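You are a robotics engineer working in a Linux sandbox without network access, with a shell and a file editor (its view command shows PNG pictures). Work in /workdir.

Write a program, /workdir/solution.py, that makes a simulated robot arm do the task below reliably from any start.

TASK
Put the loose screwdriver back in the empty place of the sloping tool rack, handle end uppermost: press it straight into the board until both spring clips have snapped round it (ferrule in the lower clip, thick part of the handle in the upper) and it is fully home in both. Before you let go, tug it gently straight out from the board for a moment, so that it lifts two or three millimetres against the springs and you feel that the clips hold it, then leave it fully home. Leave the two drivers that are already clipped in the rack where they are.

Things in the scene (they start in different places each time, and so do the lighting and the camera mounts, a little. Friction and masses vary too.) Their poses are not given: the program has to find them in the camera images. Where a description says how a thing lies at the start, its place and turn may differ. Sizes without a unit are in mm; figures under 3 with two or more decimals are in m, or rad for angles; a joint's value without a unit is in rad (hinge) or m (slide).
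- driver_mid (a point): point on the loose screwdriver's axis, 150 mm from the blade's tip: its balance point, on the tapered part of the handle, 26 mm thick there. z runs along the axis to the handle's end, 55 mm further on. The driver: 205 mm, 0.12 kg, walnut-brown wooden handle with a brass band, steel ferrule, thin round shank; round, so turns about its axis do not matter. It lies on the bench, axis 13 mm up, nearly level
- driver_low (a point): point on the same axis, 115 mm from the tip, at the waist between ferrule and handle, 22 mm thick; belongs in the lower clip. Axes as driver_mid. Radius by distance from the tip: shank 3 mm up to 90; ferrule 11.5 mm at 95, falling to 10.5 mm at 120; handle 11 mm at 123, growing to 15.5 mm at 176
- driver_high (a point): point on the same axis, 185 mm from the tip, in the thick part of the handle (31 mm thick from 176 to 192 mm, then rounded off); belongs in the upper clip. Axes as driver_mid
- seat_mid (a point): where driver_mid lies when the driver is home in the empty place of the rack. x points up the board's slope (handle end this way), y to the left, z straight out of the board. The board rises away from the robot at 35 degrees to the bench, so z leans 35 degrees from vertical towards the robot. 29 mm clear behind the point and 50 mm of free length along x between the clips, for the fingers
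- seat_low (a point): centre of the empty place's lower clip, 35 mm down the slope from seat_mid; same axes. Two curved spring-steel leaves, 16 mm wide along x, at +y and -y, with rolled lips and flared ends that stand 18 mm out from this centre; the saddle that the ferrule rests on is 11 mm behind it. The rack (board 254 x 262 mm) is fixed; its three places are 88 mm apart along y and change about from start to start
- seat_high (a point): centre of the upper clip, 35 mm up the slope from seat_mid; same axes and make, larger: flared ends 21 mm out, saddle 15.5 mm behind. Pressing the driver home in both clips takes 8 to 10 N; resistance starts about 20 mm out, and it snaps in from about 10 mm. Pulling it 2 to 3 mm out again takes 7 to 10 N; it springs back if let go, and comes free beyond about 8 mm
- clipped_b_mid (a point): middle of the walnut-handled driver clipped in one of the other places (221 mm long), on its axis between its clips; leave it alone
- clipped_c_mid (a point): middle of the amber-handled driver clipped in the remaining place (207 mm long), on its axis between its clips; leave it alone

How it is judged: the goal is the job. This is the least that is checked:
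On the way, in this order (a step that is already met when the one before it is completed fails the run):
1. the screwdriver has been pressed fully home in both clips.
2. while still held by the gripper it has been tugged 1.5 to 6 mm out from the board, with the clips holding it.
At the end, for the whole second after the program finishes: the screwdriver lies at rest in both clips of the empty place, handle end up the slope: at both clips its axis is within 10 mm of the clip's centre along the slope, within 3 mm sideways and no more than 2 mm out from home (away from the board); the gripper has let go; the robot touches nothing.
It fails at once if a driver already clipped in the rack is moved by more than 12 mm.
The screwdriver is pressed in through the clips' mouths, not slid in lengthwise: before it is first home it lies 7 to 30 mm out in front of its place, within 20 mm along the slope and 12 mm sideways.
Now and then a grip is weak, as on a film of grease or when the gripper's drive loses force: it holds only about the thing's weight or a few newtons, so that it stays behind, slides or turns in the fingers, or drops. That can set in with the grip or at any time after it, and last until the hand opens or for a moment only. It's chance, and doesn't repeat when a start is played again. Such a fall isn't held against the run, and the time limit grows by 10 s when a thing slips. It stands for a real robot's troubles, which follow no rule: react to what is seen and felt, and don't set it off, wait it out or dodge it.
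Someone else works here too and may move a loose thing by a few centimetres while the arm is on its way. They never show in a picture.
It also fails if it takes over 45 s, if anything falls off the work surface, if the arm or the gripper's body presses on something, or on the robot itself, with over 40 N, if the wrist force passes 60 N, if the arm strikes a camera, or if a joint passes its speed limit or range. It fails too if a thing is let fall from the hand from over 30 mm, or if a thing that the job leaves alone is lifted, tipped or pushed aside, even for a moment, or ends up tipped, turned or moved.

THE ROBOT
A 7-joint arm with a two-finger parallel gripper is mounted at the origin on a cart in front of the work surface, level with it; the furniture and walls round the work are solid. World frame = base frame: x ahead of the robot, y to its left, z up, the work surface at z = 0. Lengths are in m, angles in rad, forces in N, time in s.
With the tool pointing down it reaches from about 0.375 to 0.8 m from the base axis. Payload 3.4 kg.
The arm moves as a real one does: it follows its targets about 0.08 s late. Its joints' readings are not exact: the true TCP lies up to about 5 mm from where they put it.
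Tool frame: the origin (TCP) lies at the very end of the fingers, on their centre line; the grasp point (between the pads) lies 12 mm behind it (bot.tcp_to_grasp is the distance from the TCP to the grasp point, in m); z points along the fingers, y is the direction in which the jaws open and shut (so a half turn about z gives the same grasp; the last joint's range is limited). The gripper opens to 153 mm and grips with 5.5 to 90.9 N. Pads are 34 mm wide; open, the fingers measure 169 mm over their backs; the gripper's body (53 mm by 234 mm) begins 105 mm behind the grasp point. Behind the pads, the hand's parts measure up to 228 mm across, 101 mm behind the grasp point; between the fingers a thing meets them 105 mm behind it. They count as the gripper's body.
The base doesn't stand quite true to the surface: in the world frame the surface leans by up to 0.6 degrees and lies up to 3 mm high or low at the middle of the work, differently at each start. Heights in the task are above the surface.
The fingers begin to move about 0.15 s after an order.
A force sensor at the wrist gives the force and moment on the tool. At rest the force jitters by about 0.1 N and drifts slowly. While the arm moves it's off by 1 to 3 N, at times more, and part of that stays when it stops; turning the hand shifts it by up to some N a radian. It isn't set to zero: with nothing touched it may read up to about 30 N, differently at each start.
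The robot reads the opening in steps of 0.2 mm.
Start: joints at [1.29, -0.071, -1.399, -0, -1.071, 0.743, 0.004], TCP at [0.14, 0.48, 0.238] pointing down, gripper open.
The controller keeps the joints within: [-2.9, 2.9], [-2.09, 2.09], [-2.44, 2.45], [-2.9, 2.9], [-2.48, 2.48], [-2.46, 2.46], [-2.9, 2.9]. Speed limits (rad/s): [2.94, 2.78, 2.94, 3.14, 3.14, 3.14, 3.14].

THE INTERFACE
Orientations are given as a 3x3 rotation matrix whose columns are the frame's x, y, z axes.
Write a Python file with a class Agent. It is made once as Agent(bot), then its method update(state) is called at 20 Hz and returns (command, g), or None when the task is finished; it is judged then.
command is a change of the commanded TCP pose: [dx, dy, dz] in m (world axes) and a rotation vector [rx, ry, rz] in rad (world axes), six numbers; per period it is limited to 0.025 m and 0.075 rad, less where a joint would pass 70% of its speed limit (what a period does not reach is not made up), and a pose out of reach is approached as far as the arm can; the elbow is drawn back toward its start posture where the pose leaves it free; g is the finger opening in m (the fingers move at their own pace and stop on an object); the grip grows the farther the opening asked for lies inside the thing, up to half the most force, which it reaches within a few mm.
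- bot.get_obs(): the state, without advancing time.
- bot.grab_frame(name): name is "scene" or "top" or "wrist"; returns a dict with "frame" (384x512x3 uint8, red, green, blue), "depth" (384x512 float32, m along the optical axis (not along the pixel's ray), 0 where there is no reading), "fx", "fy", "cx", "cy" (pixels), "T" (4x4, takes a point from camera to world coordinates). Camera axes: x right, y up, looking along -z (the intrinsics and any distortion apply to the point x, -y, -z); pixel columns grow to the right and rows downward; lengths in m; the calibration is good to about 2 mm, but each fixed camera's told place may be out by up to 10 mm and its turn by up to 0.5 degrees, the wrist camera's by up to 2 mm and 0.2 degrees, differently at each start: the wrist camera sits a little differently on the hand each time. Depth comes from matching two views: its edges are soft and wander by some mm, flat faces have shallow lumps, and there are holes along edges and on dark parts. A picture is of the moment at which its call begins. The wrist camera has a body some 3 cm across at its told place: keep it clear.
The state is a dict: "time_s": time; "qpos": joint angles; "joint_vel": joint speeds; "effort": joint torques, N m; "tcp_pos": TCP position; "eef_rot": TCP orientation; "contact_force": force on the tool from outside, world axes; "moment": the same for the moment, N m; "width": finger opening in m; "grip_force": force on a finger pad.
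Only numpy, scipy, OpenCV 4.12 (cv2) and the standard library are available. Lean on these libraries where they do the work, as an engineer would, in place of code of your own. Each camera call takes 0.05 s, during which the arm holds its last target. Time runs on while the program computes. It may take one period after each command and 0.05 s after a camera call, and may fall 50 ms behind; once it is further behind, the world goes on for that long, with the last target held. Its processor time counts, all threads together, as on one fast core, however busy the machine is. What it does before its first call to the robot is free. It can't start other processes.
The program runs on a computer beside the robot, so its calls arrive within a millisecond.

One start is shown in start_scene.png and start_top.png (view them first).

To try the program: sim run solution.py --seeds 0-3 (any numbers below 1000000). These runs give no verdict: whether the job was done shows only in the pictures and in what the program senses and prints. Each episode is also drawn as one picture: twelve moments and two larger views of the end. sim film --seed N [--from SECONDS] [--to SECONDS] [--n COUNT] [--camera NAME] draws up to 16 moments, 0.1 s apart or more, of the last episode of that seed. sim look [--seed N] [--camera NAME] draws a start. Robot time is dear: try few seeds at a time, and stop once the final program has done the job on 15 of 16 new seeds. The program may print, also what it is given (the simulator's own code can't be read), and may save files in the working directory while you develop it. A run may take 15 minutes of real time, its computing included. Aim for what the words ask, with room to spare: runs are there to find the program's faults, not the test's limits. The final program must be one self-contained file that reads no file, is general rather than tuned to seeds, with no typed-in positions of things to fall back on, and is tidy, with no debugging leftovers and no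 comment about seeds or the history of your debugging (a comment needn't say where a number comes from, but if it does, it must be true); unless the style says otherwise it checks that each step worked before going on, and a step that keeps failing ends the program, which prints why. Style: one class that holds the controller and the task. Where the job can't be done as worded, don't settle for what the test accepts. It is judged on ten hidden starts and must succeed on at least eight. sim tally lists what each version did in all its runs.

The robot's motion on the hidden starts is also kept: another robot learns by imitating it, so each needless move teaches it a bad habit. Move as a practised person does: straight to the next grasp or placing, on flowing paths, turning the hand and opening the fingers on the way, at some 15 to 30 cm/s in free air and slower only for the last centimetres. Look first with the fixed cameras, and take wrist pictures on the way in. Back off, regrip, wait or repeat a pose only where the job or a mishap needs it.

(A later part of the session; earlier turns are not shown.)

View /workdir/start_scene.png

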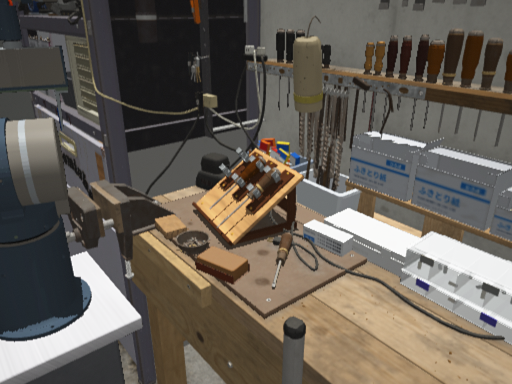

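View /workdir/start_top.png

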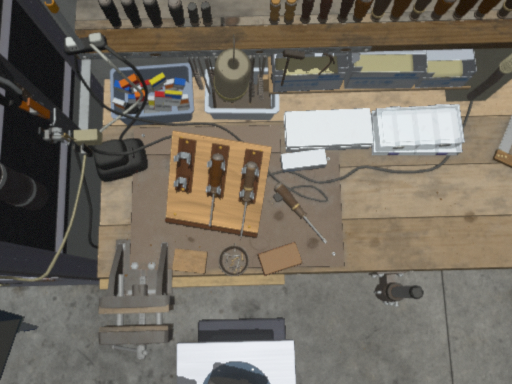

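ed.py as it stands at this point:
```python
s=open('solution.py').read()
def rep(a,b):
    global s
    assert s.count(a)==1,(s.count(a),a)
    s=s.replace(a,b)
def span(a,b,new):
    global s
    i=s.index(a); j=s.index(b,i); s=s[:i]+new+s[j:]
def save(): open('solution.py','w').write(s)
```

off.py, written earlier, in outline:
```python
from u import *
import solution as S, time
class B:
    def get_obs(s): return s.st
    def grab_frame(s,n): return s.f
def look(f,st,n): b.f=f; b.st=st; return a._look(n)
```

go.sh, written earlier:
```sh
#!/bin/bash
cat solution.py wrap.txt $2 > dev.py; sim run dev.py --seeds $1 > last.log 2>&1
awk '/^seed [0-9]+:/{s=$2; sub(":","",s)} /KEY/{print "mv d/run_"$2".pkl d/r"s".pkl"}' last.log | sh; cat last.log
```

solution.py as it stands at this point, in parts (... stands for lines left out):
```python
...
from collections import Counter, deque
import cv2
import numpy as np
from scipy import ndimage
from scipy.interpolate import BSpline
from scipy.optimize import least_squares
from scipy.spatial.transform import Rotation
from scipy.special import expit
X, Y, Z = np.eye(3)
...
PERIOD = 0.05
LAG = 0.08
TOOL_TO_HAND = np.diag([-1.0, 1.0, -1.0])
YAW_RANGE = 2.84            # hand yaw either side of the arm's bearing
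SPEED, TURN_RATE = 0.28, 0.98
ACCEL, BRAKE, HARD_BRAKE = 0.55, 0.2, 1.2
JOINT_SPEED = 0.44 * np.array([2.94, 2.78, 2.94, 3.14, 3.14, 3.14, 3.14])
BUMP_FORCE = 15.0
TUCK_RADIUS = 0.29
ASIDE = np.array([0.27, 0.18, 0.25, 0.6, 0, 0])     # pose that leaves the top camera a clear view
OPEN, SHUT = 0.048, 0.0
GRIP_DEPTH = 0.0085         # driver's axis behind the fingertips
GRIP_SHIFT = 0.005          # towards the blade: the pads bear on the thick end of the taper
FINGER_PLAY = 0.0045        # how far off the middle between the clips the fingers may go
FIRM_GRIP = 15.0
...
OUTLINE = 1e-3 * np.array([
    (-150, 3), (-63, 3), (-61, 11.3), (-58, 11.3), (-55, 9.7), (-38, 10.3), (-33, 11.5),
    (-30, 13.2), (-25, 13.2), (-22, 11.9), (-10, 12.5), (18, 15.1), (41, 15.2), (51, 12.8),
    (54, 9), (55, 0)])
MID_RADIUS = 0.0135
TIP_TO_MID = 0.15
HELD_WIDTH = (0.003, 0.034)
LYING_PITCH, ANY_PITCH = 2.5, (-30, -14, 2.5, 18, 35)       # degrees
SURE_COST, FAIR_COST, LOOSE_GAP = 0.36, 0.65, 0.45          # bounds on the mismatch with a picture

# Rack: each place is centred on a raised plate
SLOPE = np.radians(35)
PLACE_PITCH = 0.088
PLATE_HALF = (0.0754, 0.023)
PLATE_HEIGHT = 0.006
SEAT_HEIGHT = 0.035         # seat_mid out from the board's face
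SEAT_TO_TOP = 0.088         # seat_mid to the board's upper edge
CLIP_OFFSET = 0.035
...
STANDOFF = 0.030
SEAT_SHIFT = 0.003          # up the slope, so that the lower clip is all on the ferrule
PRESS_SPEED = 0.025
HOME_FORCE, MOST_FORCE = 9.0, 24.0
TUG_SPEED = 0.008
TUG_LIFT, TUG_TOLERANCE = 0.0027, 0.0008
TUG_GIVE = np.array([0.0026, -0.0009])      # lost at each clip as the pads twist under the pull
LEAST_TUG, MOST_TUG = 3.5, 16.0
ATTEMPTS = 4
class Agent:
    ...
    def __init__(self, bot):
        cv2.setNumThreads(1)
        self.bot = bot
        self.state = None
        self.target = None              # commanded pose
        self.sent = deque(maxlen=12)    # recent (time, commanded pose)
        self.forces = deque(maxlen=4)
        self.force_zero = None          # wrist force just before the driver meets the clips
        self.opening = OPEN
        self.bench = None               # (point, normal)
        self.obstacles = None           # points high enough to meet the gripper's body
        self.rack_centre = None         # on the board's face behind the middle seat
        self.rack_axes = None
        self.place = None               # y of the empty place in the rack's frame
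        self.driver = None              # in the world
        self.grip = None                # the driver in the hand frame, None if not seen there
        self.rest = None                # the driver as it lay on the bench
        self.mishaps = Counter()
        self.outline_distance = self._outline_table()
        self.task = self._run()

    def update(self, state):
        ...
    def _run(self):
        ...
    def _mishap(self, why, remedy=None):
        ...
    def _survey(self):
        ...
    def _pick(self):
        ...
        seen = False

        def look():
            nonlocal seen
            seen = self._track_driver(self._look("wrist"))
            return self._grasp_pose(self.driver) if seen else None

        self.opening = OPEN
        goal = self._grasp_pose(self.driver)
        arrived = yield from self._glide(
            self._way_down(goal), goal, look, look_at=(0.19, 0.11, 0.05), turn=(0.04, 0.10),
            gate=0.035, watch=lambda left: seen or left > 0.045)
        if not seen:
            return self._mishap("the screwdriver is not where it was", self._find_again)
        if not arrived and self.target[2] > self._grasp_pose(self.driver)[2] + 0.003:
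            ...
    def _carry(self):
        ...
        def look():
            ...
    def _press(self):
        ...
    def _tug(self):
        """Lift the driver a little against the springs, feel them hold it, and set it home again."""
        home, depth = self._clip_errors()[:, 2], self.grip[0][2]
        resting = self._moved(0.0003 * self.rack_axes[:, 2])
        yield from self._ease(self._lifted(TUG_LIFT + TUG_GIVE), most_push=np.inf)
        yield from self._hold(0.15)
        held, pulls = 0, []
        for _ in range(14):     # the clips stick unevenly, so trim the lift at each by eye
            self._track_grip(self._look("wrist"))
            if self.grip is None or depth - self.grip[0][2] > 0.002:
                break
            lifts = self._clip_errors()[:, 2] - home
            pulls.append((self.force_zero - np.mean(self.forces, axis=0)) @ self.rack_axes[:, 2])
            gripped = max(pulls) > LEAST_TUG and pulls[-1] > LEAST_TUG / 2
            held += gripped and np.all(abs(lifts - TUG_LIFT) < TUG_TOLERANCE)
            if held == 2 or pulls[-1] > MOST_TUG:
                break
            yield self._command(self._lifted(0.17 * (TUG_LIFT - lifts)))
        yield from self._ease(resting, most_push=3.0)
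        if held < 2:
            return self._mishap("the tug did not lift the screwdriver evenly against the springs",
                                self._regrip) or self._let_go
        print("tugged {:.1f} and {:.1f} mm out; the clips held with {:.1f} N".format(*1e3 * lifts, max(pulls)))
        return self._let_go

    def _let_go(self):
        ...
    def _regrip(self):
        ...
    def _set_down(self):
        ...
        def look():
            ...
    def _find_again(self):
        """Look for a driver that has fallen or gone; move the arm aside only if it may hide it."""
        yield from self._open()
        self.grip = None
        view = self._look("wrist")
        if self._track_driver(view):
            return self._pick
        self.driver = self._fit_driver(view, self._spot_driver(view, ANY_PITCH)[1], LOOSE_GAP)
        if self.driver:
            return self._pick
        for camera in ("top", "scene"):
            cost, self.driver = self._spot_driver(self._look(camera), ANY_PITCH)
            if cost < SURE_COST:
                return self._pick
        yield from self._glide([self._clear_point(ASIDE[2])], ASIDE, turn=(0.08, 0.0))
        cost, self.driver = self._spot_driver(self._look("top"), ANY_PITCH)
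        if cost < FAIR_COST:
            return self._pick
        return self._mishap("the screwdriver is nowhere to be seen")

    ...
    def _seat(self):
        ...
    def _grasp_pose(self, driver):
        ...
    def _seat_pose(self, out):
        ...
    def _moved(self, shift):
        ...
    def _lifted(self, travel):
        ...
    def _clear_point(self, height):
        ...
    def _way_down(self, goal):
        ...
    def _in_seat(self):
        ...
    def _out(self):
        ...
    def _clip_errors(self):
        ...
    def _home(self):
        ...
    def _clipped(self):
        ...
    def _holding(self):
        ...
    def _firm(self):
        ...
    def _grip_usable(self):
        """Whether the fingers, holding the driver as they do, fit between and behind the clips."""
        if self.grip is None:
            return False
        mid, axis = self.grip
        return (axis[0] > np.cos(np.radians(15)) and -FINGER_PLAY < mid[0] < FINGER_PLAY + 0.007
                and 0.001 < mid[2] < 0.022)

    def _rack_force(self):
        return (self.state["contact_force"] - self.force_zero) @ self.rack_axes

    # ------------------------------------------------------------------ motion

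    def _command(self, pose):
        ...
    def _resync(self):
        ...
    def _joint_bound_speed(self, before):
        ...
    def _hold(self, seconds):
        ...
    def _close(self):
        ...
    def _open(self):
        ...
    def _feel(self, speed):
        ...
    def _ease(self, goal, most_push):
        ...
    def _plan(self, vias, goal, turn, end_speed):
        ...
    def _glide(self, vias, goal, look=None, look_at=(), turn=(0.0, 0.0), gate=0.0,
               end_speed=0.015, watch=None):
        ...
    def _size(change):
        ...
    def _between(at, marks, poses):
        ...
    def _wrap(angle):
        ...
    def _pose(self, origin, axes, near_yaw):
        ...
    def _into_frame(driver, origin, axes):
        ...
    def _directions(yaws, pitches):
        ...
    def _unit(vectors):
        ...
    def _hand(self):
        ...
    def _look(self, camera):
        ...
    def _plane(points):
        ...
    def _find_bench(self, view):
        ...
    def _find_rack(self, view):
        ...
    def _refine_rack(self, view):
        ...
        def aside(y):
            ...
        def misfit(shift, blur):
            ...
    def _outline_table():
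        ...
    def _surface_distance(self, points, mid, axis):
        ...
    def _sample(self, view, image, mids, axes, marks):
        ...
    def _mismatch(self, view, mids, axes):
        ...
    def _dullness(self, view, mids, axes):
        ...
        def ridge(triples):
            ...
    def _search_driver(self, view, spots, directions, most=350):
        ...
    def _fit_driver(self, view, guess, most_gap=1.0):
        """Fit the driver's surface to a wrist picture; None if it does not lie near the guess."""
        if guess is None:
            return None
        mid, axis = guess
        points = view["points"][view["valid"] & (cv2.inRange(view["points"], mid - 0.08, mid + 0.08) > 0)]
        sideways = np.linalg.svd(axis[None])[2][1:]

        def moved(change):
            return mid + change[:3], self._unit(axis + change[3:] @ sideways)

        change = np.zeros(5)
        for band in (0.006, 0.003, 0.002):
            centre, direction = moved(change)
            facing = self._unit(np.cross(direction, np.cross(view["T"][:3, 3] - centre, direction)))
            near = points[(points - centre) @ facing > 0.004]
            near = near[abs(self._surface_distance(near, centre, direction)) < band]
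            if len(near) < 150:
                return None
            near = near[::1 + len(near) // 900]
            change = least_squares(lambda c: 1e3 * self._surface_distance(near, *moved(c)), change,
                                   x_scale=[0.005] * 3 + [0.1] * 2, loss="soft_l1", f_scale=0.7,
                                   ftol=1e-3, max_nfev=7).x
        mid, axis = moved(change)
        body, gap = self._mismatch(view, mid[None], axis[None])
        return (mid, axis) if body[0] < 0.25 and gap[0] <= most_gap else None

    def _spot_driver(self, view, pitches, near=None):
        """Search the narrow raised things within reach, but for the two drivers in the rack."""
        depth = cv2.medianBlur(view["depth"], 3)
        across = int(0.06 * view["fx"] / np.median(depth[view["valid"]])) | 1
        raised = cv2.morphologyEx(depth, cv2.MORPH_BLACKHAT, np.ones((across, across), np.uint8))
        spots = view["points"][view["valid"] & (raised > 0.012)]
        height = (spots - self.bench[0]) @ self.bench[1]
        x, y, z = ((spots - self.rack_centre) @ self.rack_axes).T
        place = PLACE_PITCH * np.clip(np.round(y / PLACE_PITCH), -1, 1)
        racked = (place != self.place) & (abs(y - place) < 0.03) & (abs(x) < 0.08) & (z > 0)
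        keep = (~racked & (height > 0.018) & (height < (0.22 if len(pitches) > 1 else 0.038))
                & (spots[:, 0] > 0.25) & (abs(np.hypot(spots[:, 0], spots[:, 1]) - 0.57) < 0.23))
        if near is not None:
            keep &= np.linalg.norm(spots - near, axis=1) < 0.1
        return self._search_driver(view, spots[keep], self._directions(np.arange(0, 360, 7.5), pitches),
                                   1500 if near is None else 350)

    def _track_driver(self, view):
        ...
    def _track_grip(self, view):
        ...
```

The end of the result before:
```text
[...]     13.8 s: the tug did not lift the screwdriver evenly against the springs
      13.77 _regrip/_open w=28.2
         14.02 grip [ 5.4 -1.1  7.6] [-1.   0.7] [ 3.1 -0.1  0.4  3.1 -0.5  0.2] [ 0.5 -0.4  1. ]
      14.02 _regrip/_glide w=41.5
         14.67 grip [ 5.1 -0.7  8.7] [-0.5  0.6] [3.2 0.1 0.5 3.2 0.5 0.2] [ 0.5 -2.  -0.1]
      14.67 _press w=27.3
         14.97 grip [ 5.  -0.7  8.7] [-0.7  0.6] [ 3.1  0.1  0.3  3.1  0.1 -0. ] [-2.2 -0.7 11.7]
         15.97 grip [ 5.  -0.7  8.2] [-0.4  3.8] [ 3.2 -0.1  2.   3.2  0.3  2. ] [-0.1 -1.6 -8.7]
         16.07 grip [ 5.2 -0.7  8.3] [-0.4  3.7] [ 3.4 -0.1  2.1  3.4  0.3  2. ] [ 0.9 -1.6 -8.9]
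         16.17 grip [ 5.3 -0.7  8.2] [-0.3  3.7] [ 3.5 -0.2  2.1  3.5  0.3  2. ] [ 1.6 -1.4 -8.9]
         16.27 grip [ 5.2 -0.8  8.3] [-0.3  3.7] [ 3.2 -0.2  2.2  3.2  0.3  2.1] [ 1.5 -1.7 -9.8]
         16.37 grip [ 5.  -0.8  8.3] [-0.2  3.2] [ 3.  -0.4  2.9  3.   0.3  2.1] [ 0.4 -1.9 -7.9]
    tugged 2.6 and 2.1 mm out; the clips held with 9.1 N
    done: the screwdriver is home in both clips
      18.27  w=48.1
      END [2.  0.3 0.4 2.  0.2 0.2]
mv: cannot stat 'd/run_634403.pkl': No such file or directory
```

```bash
cd /workdir; cat > e9.py <<'E'
from ed import *
span("        body, gap = self._mismatch(view, mid[None]","    def _spot_driver",'''        return (mid, axis) if self._confirmed(view, mid, axis, most_gap) else None

    def _confirmed(self, view, mid, axis, most_gap):
        """Whether enough of the handle shows in a wrist picture, and what shows has its shape."""
        marks = [(s, *np.interp(s, *OUTLINE.T) * np.array([np.sin(angle), np.cos(angle)]))
                 for s in np.linspace(-0.054, 0.046, 26) for angle in np.linspace(-0.7, 0.7, 5)]
        seen, depth = self._sample(view, view["depth"], mid[None], axis[None], marks)
        errors = abs(seen - depth)[seen > 0]
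        self.dbg=(len(errors)/len(marks), np.mean(errors < 0.002), self._mismatch(view, mid[None], axis[None])[1][0])
        return (len(errors) > 0.35 * len(marks) and np.mean(errors < 0.002) > 0.75
                and self._mismatch(view, mid[None], axis[None])[1][0] <= most_gap)

''')
rep("""        self.opening = OPEN
        goal = self._grasp_pose(self.driver)
""","""        def watch(left):
            # The fingers narrow only on the way down, so that they do not hide the driver.
            self.opening = np.interp(left, [0.07, 0.19], [OPEN, widest])
            return seen or left > 0.045

        goal = self._grasp_pose(self.driver)
        room = np.linalg.norm(self.obstacles[:, :2] - goal[:2], axis=1).min()
        widest = max(OPEN, min(self.state["width"], 2 * (room - 0.05)))
        watch(np.inf)
""")
rep("watch=lambda left: seen or left > 0.045)","watch=watch)")
rep("        home, depth = self._clip_errors()[:, 2], self.grip[0][2]","        home, grip = self._clip_errors()[:, 2], self.grip")
rep("if self.grip is None or depth - self.grip[0][2] > 0.002:","if self._slipped(grip):")
rep("    def _rack_force(self):",'''    def _slipped(self, grip):
        """Whether the driver has moved in the fingers by more than the pads give."""
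        return (self.grip is None or np.linalg.norm(self.grip[0] - grip[0]) > 0.002
                or self.grip[1] @ grip[1] < np.cos(np.radians(7)))

    def _rack_force(self):''')
save()
E
python3 e9.py; cat > off3.py <<'E'
from off import *
import glob,warnings; warnings.simplefilter('ignore')
Tr=[];Fa=[];G=[]
for fn in sorted(glob.glob('d/r*.pkl')):
    log,fr=pickle.load(open(fn,'rb')); v=look(fr[0],fr[0]['st'],'top'); a._find_rack(v); a._find_bench(v); c,d0=a._spot_driver(v,[2.5])
    print(fn,'%.2f room %.3f'%(c,np.linalg.norm(a.obstacles[:,:2]-d0[0][:2],axis=1).min()),end='; ')
    for f in fr[1:]:
        if f['cam']!='wrist': continue
        v=look(f,f['st'],'wrist'); a.dbg=None
        if 'pick' in f['ph']:
            r=a._fit_driver(v,a._spot_driver(v,[2.5],d0[0])[1]); a.dbg and Tr.append(a.dbg)
            v['valid']&=np.linalg.norm(v['points']-d0[0],axis=2)>.085
            for k in range(2):
                g=a._spot_driver(v,S.ANY_PITCH if k else [2.5])[1]; a.dbg=None; a._fit_driver(v,g); a.dbg and Fa.append(a.dbg)
        elif 'let_go' not in f['ph'] and 'r9' not in fn:
            O,A=a._hand(); a._fit_driver(v,(O+A@[.005,0,.009],A[:,0])); G.append(a.dbg)
for n,x in (('true',Tr),('grip',G)): x=np.array(x); print('\n',n,len(x)); print(x[np.argsort(x[:,1])][:8].T); print(x[np.argsort(-x[:,2])][:8].T)
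x=np.nan_to_num(Fa); x=x[x[:,0]>.3]; print('false',len(x)); print(x[np.argsort(-x[:,1])][:16].T)
E
OMP_NUM_THREADS=1 OPENBLAS_NUM_THREADS=1 python3 off3.py
```

```text
d/r0.pkl 0.16 room 0.096; d/r1.pkl 0.12 room 0.216; d/r10.pkl 0.09 room 0.186; d/r11.pkl 0.08 room 0.195; d/r12.pkl 0.10 room 0.091; d/r13.pkl 0.24 room 0.196; d/r14.pkl 0.10 room 0.194; d/r15.pkl 0.08 room 0.213; d/r16.pkl 0.12 room 0.174; d/r17.pkl 0.10 room 0.219; d/r19.pkl 0.12 room 0.226; d/r2.pkl 0.08 room 0.092; d/r20.pkl 0.08 room 0.140; d/r3.pkl 0.10 room 0.197; d/r4.pkl 0.12 room 0.106; d/r5.pkl 0.17 room 0.206; d/r6.pkl 0.13 room 0.189; d/r7.pkl 0.22 room 0.186; d/r8.pkl 0.12 room 0.217; d/r9.pkl 0.15 room 0.159; 
 true 66
[[0.99 0.54 0.72 0.59 0.45 0.79 0.96 0.88]
 [0.4  0.61 0.74 0.83 0.9  0.9  0.9  0.91]
 [0.03 0.05 0.15 0.1  0.17 0.1  0.07 0.08]]
[[1.   0.45 0.72 0.85 0.71 0.91 0.85 0.99]
 [0.94 0.9  0.74 0.95 0.92 0.97 0.93 0.96]
 [0.2  0.17 0.15 0.15 0.12 0.12 0.1  0.1 ]]
Traceback (most recent call last):
  File "/workdir/off3.py", line 17, in <module>
    for n,x in (('true',Tr),('grip',G)): x=np.array(x); print('\n',n,len(x)); print(x[np.argsort(x[:,1])][:8].T); print(x[np.argsort(-x[:,2])][:8].T)
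                                           ~~~~~~~~^^^
ValueError: setting an array element with a sequence. The requested array has an inhomogeneous shape after 1 dimensions. The detected shape was (233,) + inhomogeneous part.
```

```bash
cd /workdir; sed -i 's/; G.append(a.dbg)/; a.dbg and G.append(a.dbg)/; s/a.dbg and Tr.append(a.dbg)/a.dbg and Tr.append(a.dbg); a.dbg and a.dbg[1]<.8 and print("\\nLOW",fn,f["st"]["time_s"],a.dbg)/' off3.py; OMP_NUM_THREADS=1 OPENBLAS_NUM_THREADS=1 python3 off3.py | grep -v room
```

```text
LOW d/r13.pkl 3.5 (0.5384615384615384, np.float64(0.6142857142857143), np.float32(0.05))
LOW d/r20.pkl 2.9667 (0.7230769230769231, np.float64(0.7446808510638298), np.float32(0.14999999))
LOW d/r5.pkl 3.1333 (0.9923076923076923, np.float64(0.40310077519379844), np.float32(0.033874147))
 true 66
[[0.99 0.54 0.72 0.59 0.45 0.79 0.96 0.88]
 [0.4  0.61 0.74 0.83 0.9  0.9  0.9  0.91]
 [0.03 0.05 0.15 0.1  0.17 0.1  0.07 0.08]]
[[1.   0.45 0.72 0.85 0.71 0.91 0.85 0.99]
 [0.94 0.9  0.74 0.95 0.92 0.97 0.93 0.96]
 [0.2  0.17 0.15 0.15 0.12 0.12 0.1  0.1 ]]

 grip 231
[[0.95 0.96 0.93 0.89 0.92 0.92 0.94 0.94]
 [0.94 0.94 0.95 0.96 0.96 0.96 0.96 0.96]
 [0.27 0.2  0.2  0.2  0.34 0.2  0.41 0.34]]
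[[0.93 0.98 0.98 0.99 1.   1.   0.99 0.99]
 [0.99 0.98 0.97 0.96 1.   0.98 0.99 0.98]
 [0.46 0.46 0.46 0.46 0.46 0.46 0.46 0.46]]
false 127
[[0.99 0.64 0.76 1.   0.98 0.6  1.   0.76 0.98 0.98 1.   1.   0.99 0.99 1.   1.  ]
 [0.81 0.81 0.8  0.78 0.78 0.77 0.77 0.77 0.77 0.76 0.76 0.76 0.76 0.76 0.75 0.75]
 [0.15 0.1  0.1  0.19 0.09 0.18 0.12 0.3  0.13 0.09 0.14 0.22 0.15 0.14 0.07 0.23]]
```

```bash
cd /workdir; cat > e10.py <<'E'
from ed import *
span("        self.dbg=","        return (len(errors)","")
rep("< 0.002) > 0.75","< 0.002) > 0.86")
rep("0.36, 0.65, 0.45 ","0.36, 0.65, 0.30 ")
span("        self.driver = self._fit_driver(view, self._spot_driver(view, ANY","        for camera in",'''        cost, guess = self._spot_driver(view, ANY_PITCH)
        self.driver = self._fit_driver(view, guess, LOOSE_GAP)
        if self.driver and cost < FAIR_COST:
            return self._pick
''')
save()
E
python3 e10.py
mk(){ echo "PH,COND,DW,DUR,SPOOF=$2" | cat f.txt - > $1; }
mk f2.txt "'carry',lambda s:s.target[2]>.15,.0010,99,1"
mk f3.txt "'press',lambda s:s._out()<.020,.0009,99,1"
mk f5.txt "'carry',lambda s:s.target[2]>.2,.0005,99,0"
F='rack True\|_close\|_hold\|drawn\|KEY\|_let_go\|_tug\|printed\|^1 run'
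./go.sh 18 f2.txt | grep -v "$F"; ./go.sh 21 f3.txt | grep -v "$F"; ./go.sh 22 f5.txt | grep -v "$F"
```

```text
seed 18: ran (20.07 s, 0.62 s of it while the program computed)
  peaks (forces smoothed over 0.04 s; joint_speed as a share of its limit): {'wrist_N': 28.11, 'joint_speed': 0.62}; upsets: ['driver was moved 35 mm at 3.2 s']
      0.00 _pick/_glide w=152.8
         3.02 drv False [ 478.5 -204.     0.7] [77.1  1.9] -> [ 478.5 -204.     0.7] [77.1  1.9]
         3.33 drv False [ 478.5 -204.     0.7] [77.1  1.9] -> [ 478.5 -204.     0.7] [77.1  1.9]
         3.67 drv False [ 478.5 -204.     0.7] [77.1  1.9] -> [ 478.5 -204.     0.7] [77.1  1.9]
    3.8 s: the screwdriver is not where it was
      3.77 _find_again/_open w=50.7
         3.83 drv False [ 478.5 -204.     0.7] [77.1  1.9] -> [ 478.5 -204.     0.7] [77.1  1.9]
      3.83 _pick/_glide w=49.0
         4.40 drv True [ 508.6 -192.8   18.1] [78.2  2.9] -> [ 510.9 -193.6   18. ] [77.7  2.7]
         4.95 drv True [ 510.9 -193.6   18. ] [77.7  2.7] -> [ 511.9 -193.8   17.8] [77.6  2.7]
         5.40 drv True [ 511.9 -193.8   17.8] [77.6  2.7] -> [ 512.  -193.9   17.7] [77.4  2.9]
      6.40 _carry/_glide w=27.6
         6.75 grip [ 4.8 -0.8  5.6] [-1.3 -0. ]  
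      FAULT 7.15 [ 517.  -186.5  136. ]
         7.30 grip [ 4.7 -0.9  5.6] [-1.4  0. ]  
         8.35 grip [ 4.7 -0.8  5.3] [-1.6  3.2]  
         8.95 grip [ 4.8 -0.8  5.3] [-1.7  2.9]  
         9.30 grip [ 4.6 -0.7  5.3] [-1.7  2.9] [ 0.5 -2.5 44.5  0.5 -1.8 44. ] 
      9.55 _press w=28.7
         10.35 grip [ 4.8 -0.7  8.2] [-1.8 -4.3] [ 3.7  0.1 19.1  3.2  0.3 10.4] [ 0.7 -0.9  2.7]
         10.50 grip [ 5.  -0.7 10.9] [-2.4 -5.9] [ 3.3  0.1 19.8  2.4 -0.4  8.9] [ 1.  -0.2  1.1]
         10.70 grip [ 3.9 -1.1 12.8] [-2.1 -8.2] [ 3.2 -0.3 19.9  1.9 -0.3  6.3] [1.2 0.1 1.2]
         10.80 grip [ 2.1 -0.9 13.6] [ -1.9 -12.4] [ 1.8 -0.3 21.2 -0.7 -0.1  2.7] [ 0.7  0.7 -0.3]
         12.15 grip [ 0.5 -0.8 26.6] [ -2.4 -13.3] [ 1.3  0.  20.7 -1.5 -0.4  1.1] [ 0.9 -0.6  2.9]
         12.20 grip [ 0.6 -0.9 27. ] [ -2.3 -13.5] [ 1.4 -0.2 20.9 -1.5 -0.4  1.1] [ 1.1 -0.6  2.4]
    12.2 s: the screwdriver could not be pressed home
      12.15 _regrip/_open w=28.7
         12.50 grip [ 0.6 -1.1 27.4] [ -2.2 -13.4] [ 1.2 -0.3 20.9 -1.6 -0.5  1.2] [0.9 0.1 0.9]
      12.50 _regrip/_glide w=41.7
         13.55 grip None  [-0.6 -0.6  1.7]
         13.60 grip [ 1.7 -0.9  8.5] [ -2.2 -13.4] [ 0.9 -0.  21.  -1.9 -0.3  1.2] [-0.4 -0.5  1.8]
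      13.55 _press w=27.3
         13.85 grip [ 2.  -1.   8.1] [ -2.  -10.2] [ 1.3  0.1 16.5 -0.6  0.1  0.6] [-1.2 -1.1 27.1]
    13.8 s: the screwdriver could not be pressed home
      13.85 _regrip/_open w=27.3
         14.15 grip [ 2.4 -1.3  8.1] [-2.5 -6.2] [ 1.1  0.  11.6  0.2 -0.5  0.5] [-0.3 -0.6  0.2]
      14.15 _regrip/_glide w=40.8
         14.80 grip [ 2.4 -0.9  9.2] [-2.2 -6.4] [ 1.1 -0.2 12.1  0.1 -0.4  0.7] [ 0.1 -0.3  7.2]
      14.80 _press w=27.3
         15.25 grip [ 2.5 -1.1  8.1] [-1.2  2.1] [ 1.  -0.9  0.9  0.9  0.  -0.1] [-1.8  0.5 13. ]
         16.25 grip [ 2.6 -1.   8. ] [-1.4  1.9] [ 1.6 -0.6  5.5  1.5  0.1  0.8] [ 0.4  0.9 -4.9]
         16.35 grip [ 2.6 -1.1  8.1] [-1.2  1.4] [ 1.5 -0.8  5.8  1.2  0.1  0.5] [ 0.4  0.8 -4.2]
         16.45 grip [ 2.6 -1.1  8.2] [-1.2  0.8] [ 1.4 -1.   5.9  1.2 -0.1  0.4] [ 1.1  1.8 -2.5]
         16.55 grip [ 2.6 -1.1  8.3] [-1.2  0.3] [ 0.9 -1.1  5.9  0.7 -0.2  0.6] [ 1.9  1.  -3.7]
         16.65 grip [ 2.6 -1.   8.2] [-1.4  0.1] [ 0.3 -0.9  5.8  0.1 -0.2  0.9] [ 1.6  0.6 -2.9]
         16.75 grip [ 2.5 -1.   8.3] [-1.4 -0.2] [ 0.1 -0.8  5.7 -0.1 -0.1  1.2] [ 0.9  0.3 -3.1]
         16.85 grip [ 2.5 -1.1  8.2] [-1.3  0.3] [-0.2 -1.   4.9 -0.3 -0.1  1.6] [ 0.1  0.4 -2.6]
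         16.95 grip [ 2.6 -1.1  8.1] [-1.   0.7] [-0.  -1.1  4.  -0.1  0.1  1.9] [ 0.5  0.7 -4.4]
         17.05 grip [ 2.7 -1.1  8.2] [-1.2  0.7] [ 0.1 -1.   3.9  0.1  0.   2.1] [ 0.8  0.9 -6. ]
    tugged 2.9 and 2.2 mm out; the clips held with 5.4 N
    done: the screwdriver is home in both clips
      18.65  w=48.1
      END [ 1.1 -0.2  0.6  1.1 -0.1  0.2]
seed 21: ran (21.41 s, 0.11 s of it while the program computed)
  peaks (forces smoothed over 0.04 s; joint_speed as a share of its limit): {'wrist_N': 15.82, 'joint_speed': 0.4}
      0.00 _pick/_glide w=152.8
         3.06 drv True [ 447.7 -258.    23.6] [4.9 6.3] -> [ 445.1 -268.4   19.2] [3.2 2.8]
         3.41 drv True [ 445.1 -268.4   19.2] [3.2 2.8] -> [ 445.2 -268.9   19. ] [3.4 2.5]
         3.76 drv True [ 445.2 -268.9   19. ] [3.4 2.5] -> [ 444.8 -269.2   19.1] [3.5 2.7]
      4.76 _carry/_glide w=27.4
         5.11 grip [ 5.2 -0.8  7.7] [-0.2 -0.2]  
         5.66 grip [ 5.3 -0.9  7.6] [-0.3 -0.1]  
         6.26 grip [ 5.2 -0.9  7.7] [-0.2 -0.1]  
         6.61 grip [ 5.1 -0.9  7.7] [-0.3 -0.1]  
         6.96 grip [ 5.  -0.9  7.7] [-0.3 -0.1] [ 4.  -1.5 46.3  4.  -1.6 46.4] 
      7.21 _press w=27.4
      FAULT 7.7583 [579.8 -46.  156. ]
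         8.06 grip [ 5.3 -0.9  9.3] [-0.8 -9. ] [ 4.4  0.6 18.1  3.6 -0.   7.5] [ 0.5 -2.2  3. ]
         8.16 grip [ 5.4 -0.9 10.2] [ -1.  -13.9] [ 3.8  0.8 19.6  1.8 -0.   2.9] [ 0.2 -0.8  1.7]
         8.66 grip [ 5.3 -1.  12.8] [ 0.3 -7.5] [ 3.9 -0.3  9.4  3.3  0.3  0.5] [ 0.1 -2.3 11.4]
         9.76 grip [ 5.4 -1.1 15. ] [ 0.5 -0.7] [ 3.8 -0.8  0.5  3.8  0.1 -0. ] [-1.  -2.  13.4]
         10.76 grip [ 5.6 -0.9 14.1] [0.4 5.1] [ 4.  -0.6  0.5  3.9  0.2  3.4] [ 1.  -1.1 -4.4]
         10.86 grip [ 5.8 -0.9 14.1] [0.4 4.9] [ 4.  -0.6  0.5  4.   0.2  3.3] [ 3.3 -1.1 -3.4]
         10.96 grip [ 5.8 -1.  13.9] [0.3 5.5] [ 3.6 -0.6  0.4  3.5  0.2  3.4] [ 1.6 -1.7 -4. ]
         11.06 grip [ 5.9 -1.  13.8] [0.5 5.9] [ 3.6 -0.8  0.6  3.6  0.1  3.4] [ 0.  -1.3 -4. ]
         11.16 grip [ 5.8 -0.9 13.7] [0.2 6.6] [ 3.6 -0.5  0.5  3.5  0.1  3.5] [-0.4 -1.5 -3.7]
    12.3 s: the tug did not lift the screwdriver evenly against the springs
      12.26 _regrip/_open w=28.5
         12.51 grip [ 5.8 -1.1 15.1] [-0.4 -0. ] [ 3.9 -0.3  0.6  3.9 -0.5  0.2] [ 1.1 -0.2  1.8]
      12.51 _regrip/_glide w=41.7
         13.36 grip [ 5.4 -1.   8.4] [0.1 0.1] [ 3.9 -0.3  0.5  3.9  0.1  0.2] [ 0.6 -2.4  0. ]
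      13.36 _press w=27.3
         13.56 grip [ 5.4 -1.   8.5] [-0.1 -0.1] [ 3.9 -0.2  0.6  3.9 -0.1  0. ] [ 2.1 -3.1  9.7]
         14.56 grip [ 8.6 -0.9  8.5] [0.  2.7] [ 6.  -0.4  2.9  6.  -0.1  2.1] [-1.7 -0.3 -7.7]
    15.4 s: the tug did not lift the screwdriver evenly against the springs
      15.41 _regrip/_open w=26.0
         15.71 grip [ 8.7 -1.1  8.7] [-0.2  0.1] [ 7.2 -0.5  0.4  7.2 -0.4  0.1] [ 0.7 -0.2 -0.4]
      15.71 _regrip/_glide w=45.1
         16.36 grip [ 8.6 -0.9  8.7] [-0.1  0. ] [ 7.1 -0.3  0.4  7.1 -0.1  0.1] [ 0.3 -1.4  0.1]
      16.36 _press w=26.0
         16.66 grip [ 8.6 -0.9  8.8] [-0.3 -0.1] [ 7.1 -0.1  0.4  7.1 -0.2 -0.2] [-0.6 -2.4 12.5]
         17.66 grip [ 8.4 -1.   8.6] [0.1 2.1] [ 5.7 -0.5  2.6  5.7 -0.   1.1] [-1.6 -0.3 -7.3]
         17.76 grip [ 8.5 -1.   8.6] [0.  2.1] [ 5.9 -0.4  2.6  5.9 -0.1  1.1] [ 0.  -0.3 -7.9]
         17.86 grip [ 8.5 -0.9  8.6] [-0.1  2.1] [ 5.8 -0.2  2.8  5.8 -0.1  1.3] [-0.5 -0.1 -9.3]
         17.96 grip [ 8.5 -0.9  8.6] [0.  2.1] [ 5.8 -0.5  2.8  5.8 -0.3  1.6] [-0.8  0.3 -9.7]
         18.06 grip [ 8.4 -1.1  8.5] [0.1 2.1] [ 5.8 -0.7  2.9  5.8 -0.4  1.9] [-0.3  0.3 -9.7]
         18.16 grip [ 8.5 -0.9  8.6] [-0.  2.] [ 5.8 -0.5  3.1  5.8 -0.3  2. ] [-0.7 -0.1 -9.7]
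    tugged 2.7 and 2.2 mm out; the clips held with 9.6 N
    done: the screwdriver is home in both clips
      20.06  w=48.1
      END [ 6.8 -0.5  0.4  6.8  0.   0. ]
seed 22: ran (17.76 s, 0.11 s of it while the program computed)
  peaks (forces smoothed over 0.04 s; joint_speed as a share of its limit): {'wrist_N': 16.63, 'joint_speed': 0.54}
      0.00 _pick/_glide w=152.8
         3.01 drv True [ 517.1 -183.2   16.6] [41.1  2.5] -> [ 521.7 -178.2   12.4] [42.4  2.9]
         3.31 drv True [ 521.7 -178.2   12.4] [42.4  2.9] -> [ 521.2 -178.6   12.6] [42.6  2.8]
         3.66 drv True [ 521.2 -178.6   12.6] [42.6  2.8] -> [ 520.9 -178.8   12.7] [42.4  2.9]
      4.71 _carry/_glide w=27.4
         5.06 grip [ 4.3 -0.9  8. ] [-0.3  0.1]  
         5.61 grip [ 4.  -0.9  8. ] [-0.4  0.1]  
      FAULT 5.6083 [ 518.8 -159.1  173.4]
    6.2 s: the screwdriver slipped or caught on the way
         6.21 grip [ 4.2 -0.8  7.8] [-0.1  1.4]  
      6.21 _set_down/_glide w=28.2
         7.41 grip [ 4.2 -0.9  7.7] [-0.1  1.6]  
         7.81 grip [ 4.2 -0.8  7.7] [-0.3  1.6]  
      8.46 _set_down/_open w=28.2
         8.71 drv True [ 520.9 -178.8   12.7] [42.4  3. ] -> [ 523.2 -181.2   12.9] [42.1  2.9]
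      8.71 _pick/_glide w=41.5
         8.81 drv True [ 523.2 -181.2   12.9] [42.1  2.9] -> [ 523.6 -181.6   12.9] [42.1  2.8]
      9.41 _carry/_glide w=27.6
         9.76 grip [ 4.7 -0.7  9.1] [-1.6  0.1]  
         10.31 grip [ 4.5 -0.7  9.1] [-1.7 -0. ]  
         10.86 grip [ 4.6 -0.8  9.1] [-1.7  0. ]  
         11.21 grip [ 4.6 -0.8  9.2] [-1.6 -0. ]  
         11.56 grip [ 4.7 -0.7  9.1] [-1.7  0.1] [ 4.  -3.5 46.   4.  -3.8 46. ] 
      11.81 _press w=27.6
         12.66 grip [ 4.6 -0.7  9.4] [-1.7 -2. ] [ 3.6 -1.1 12.4  3.5 -1.3  9.7] [-0.2  2.3  9.2]
         13.41 grip [ 4.5 -0.8  9.3] [-1.6 -0.2] [ 2.4 -0.8  0.8  2.4 -0.7  0.2] [-4.6  3.  12.1]
         14.41 grip [ 4.5 -0.8  9. ] [-1.5  1.9] [ 3.8 -0.9  3.9  3.7 -0.7  2.6] [-1.7  2.4 -5.3]
         14.51 grip [ 4.5 -0.7  9. ] [-1.8  1.8] [ 3.6 -0.6  4.   3.6 -0.7  2.5] [ 1.   2.6 -5.3]
    tugged 3.2 and 2.3 mm out; the clips held with 7.0 N
    done: the screwdriver is home in both clips
      16.41  w=48.1
      END [ 2.1 -0.4  0.7  2.1 -0.3  0.3]
```

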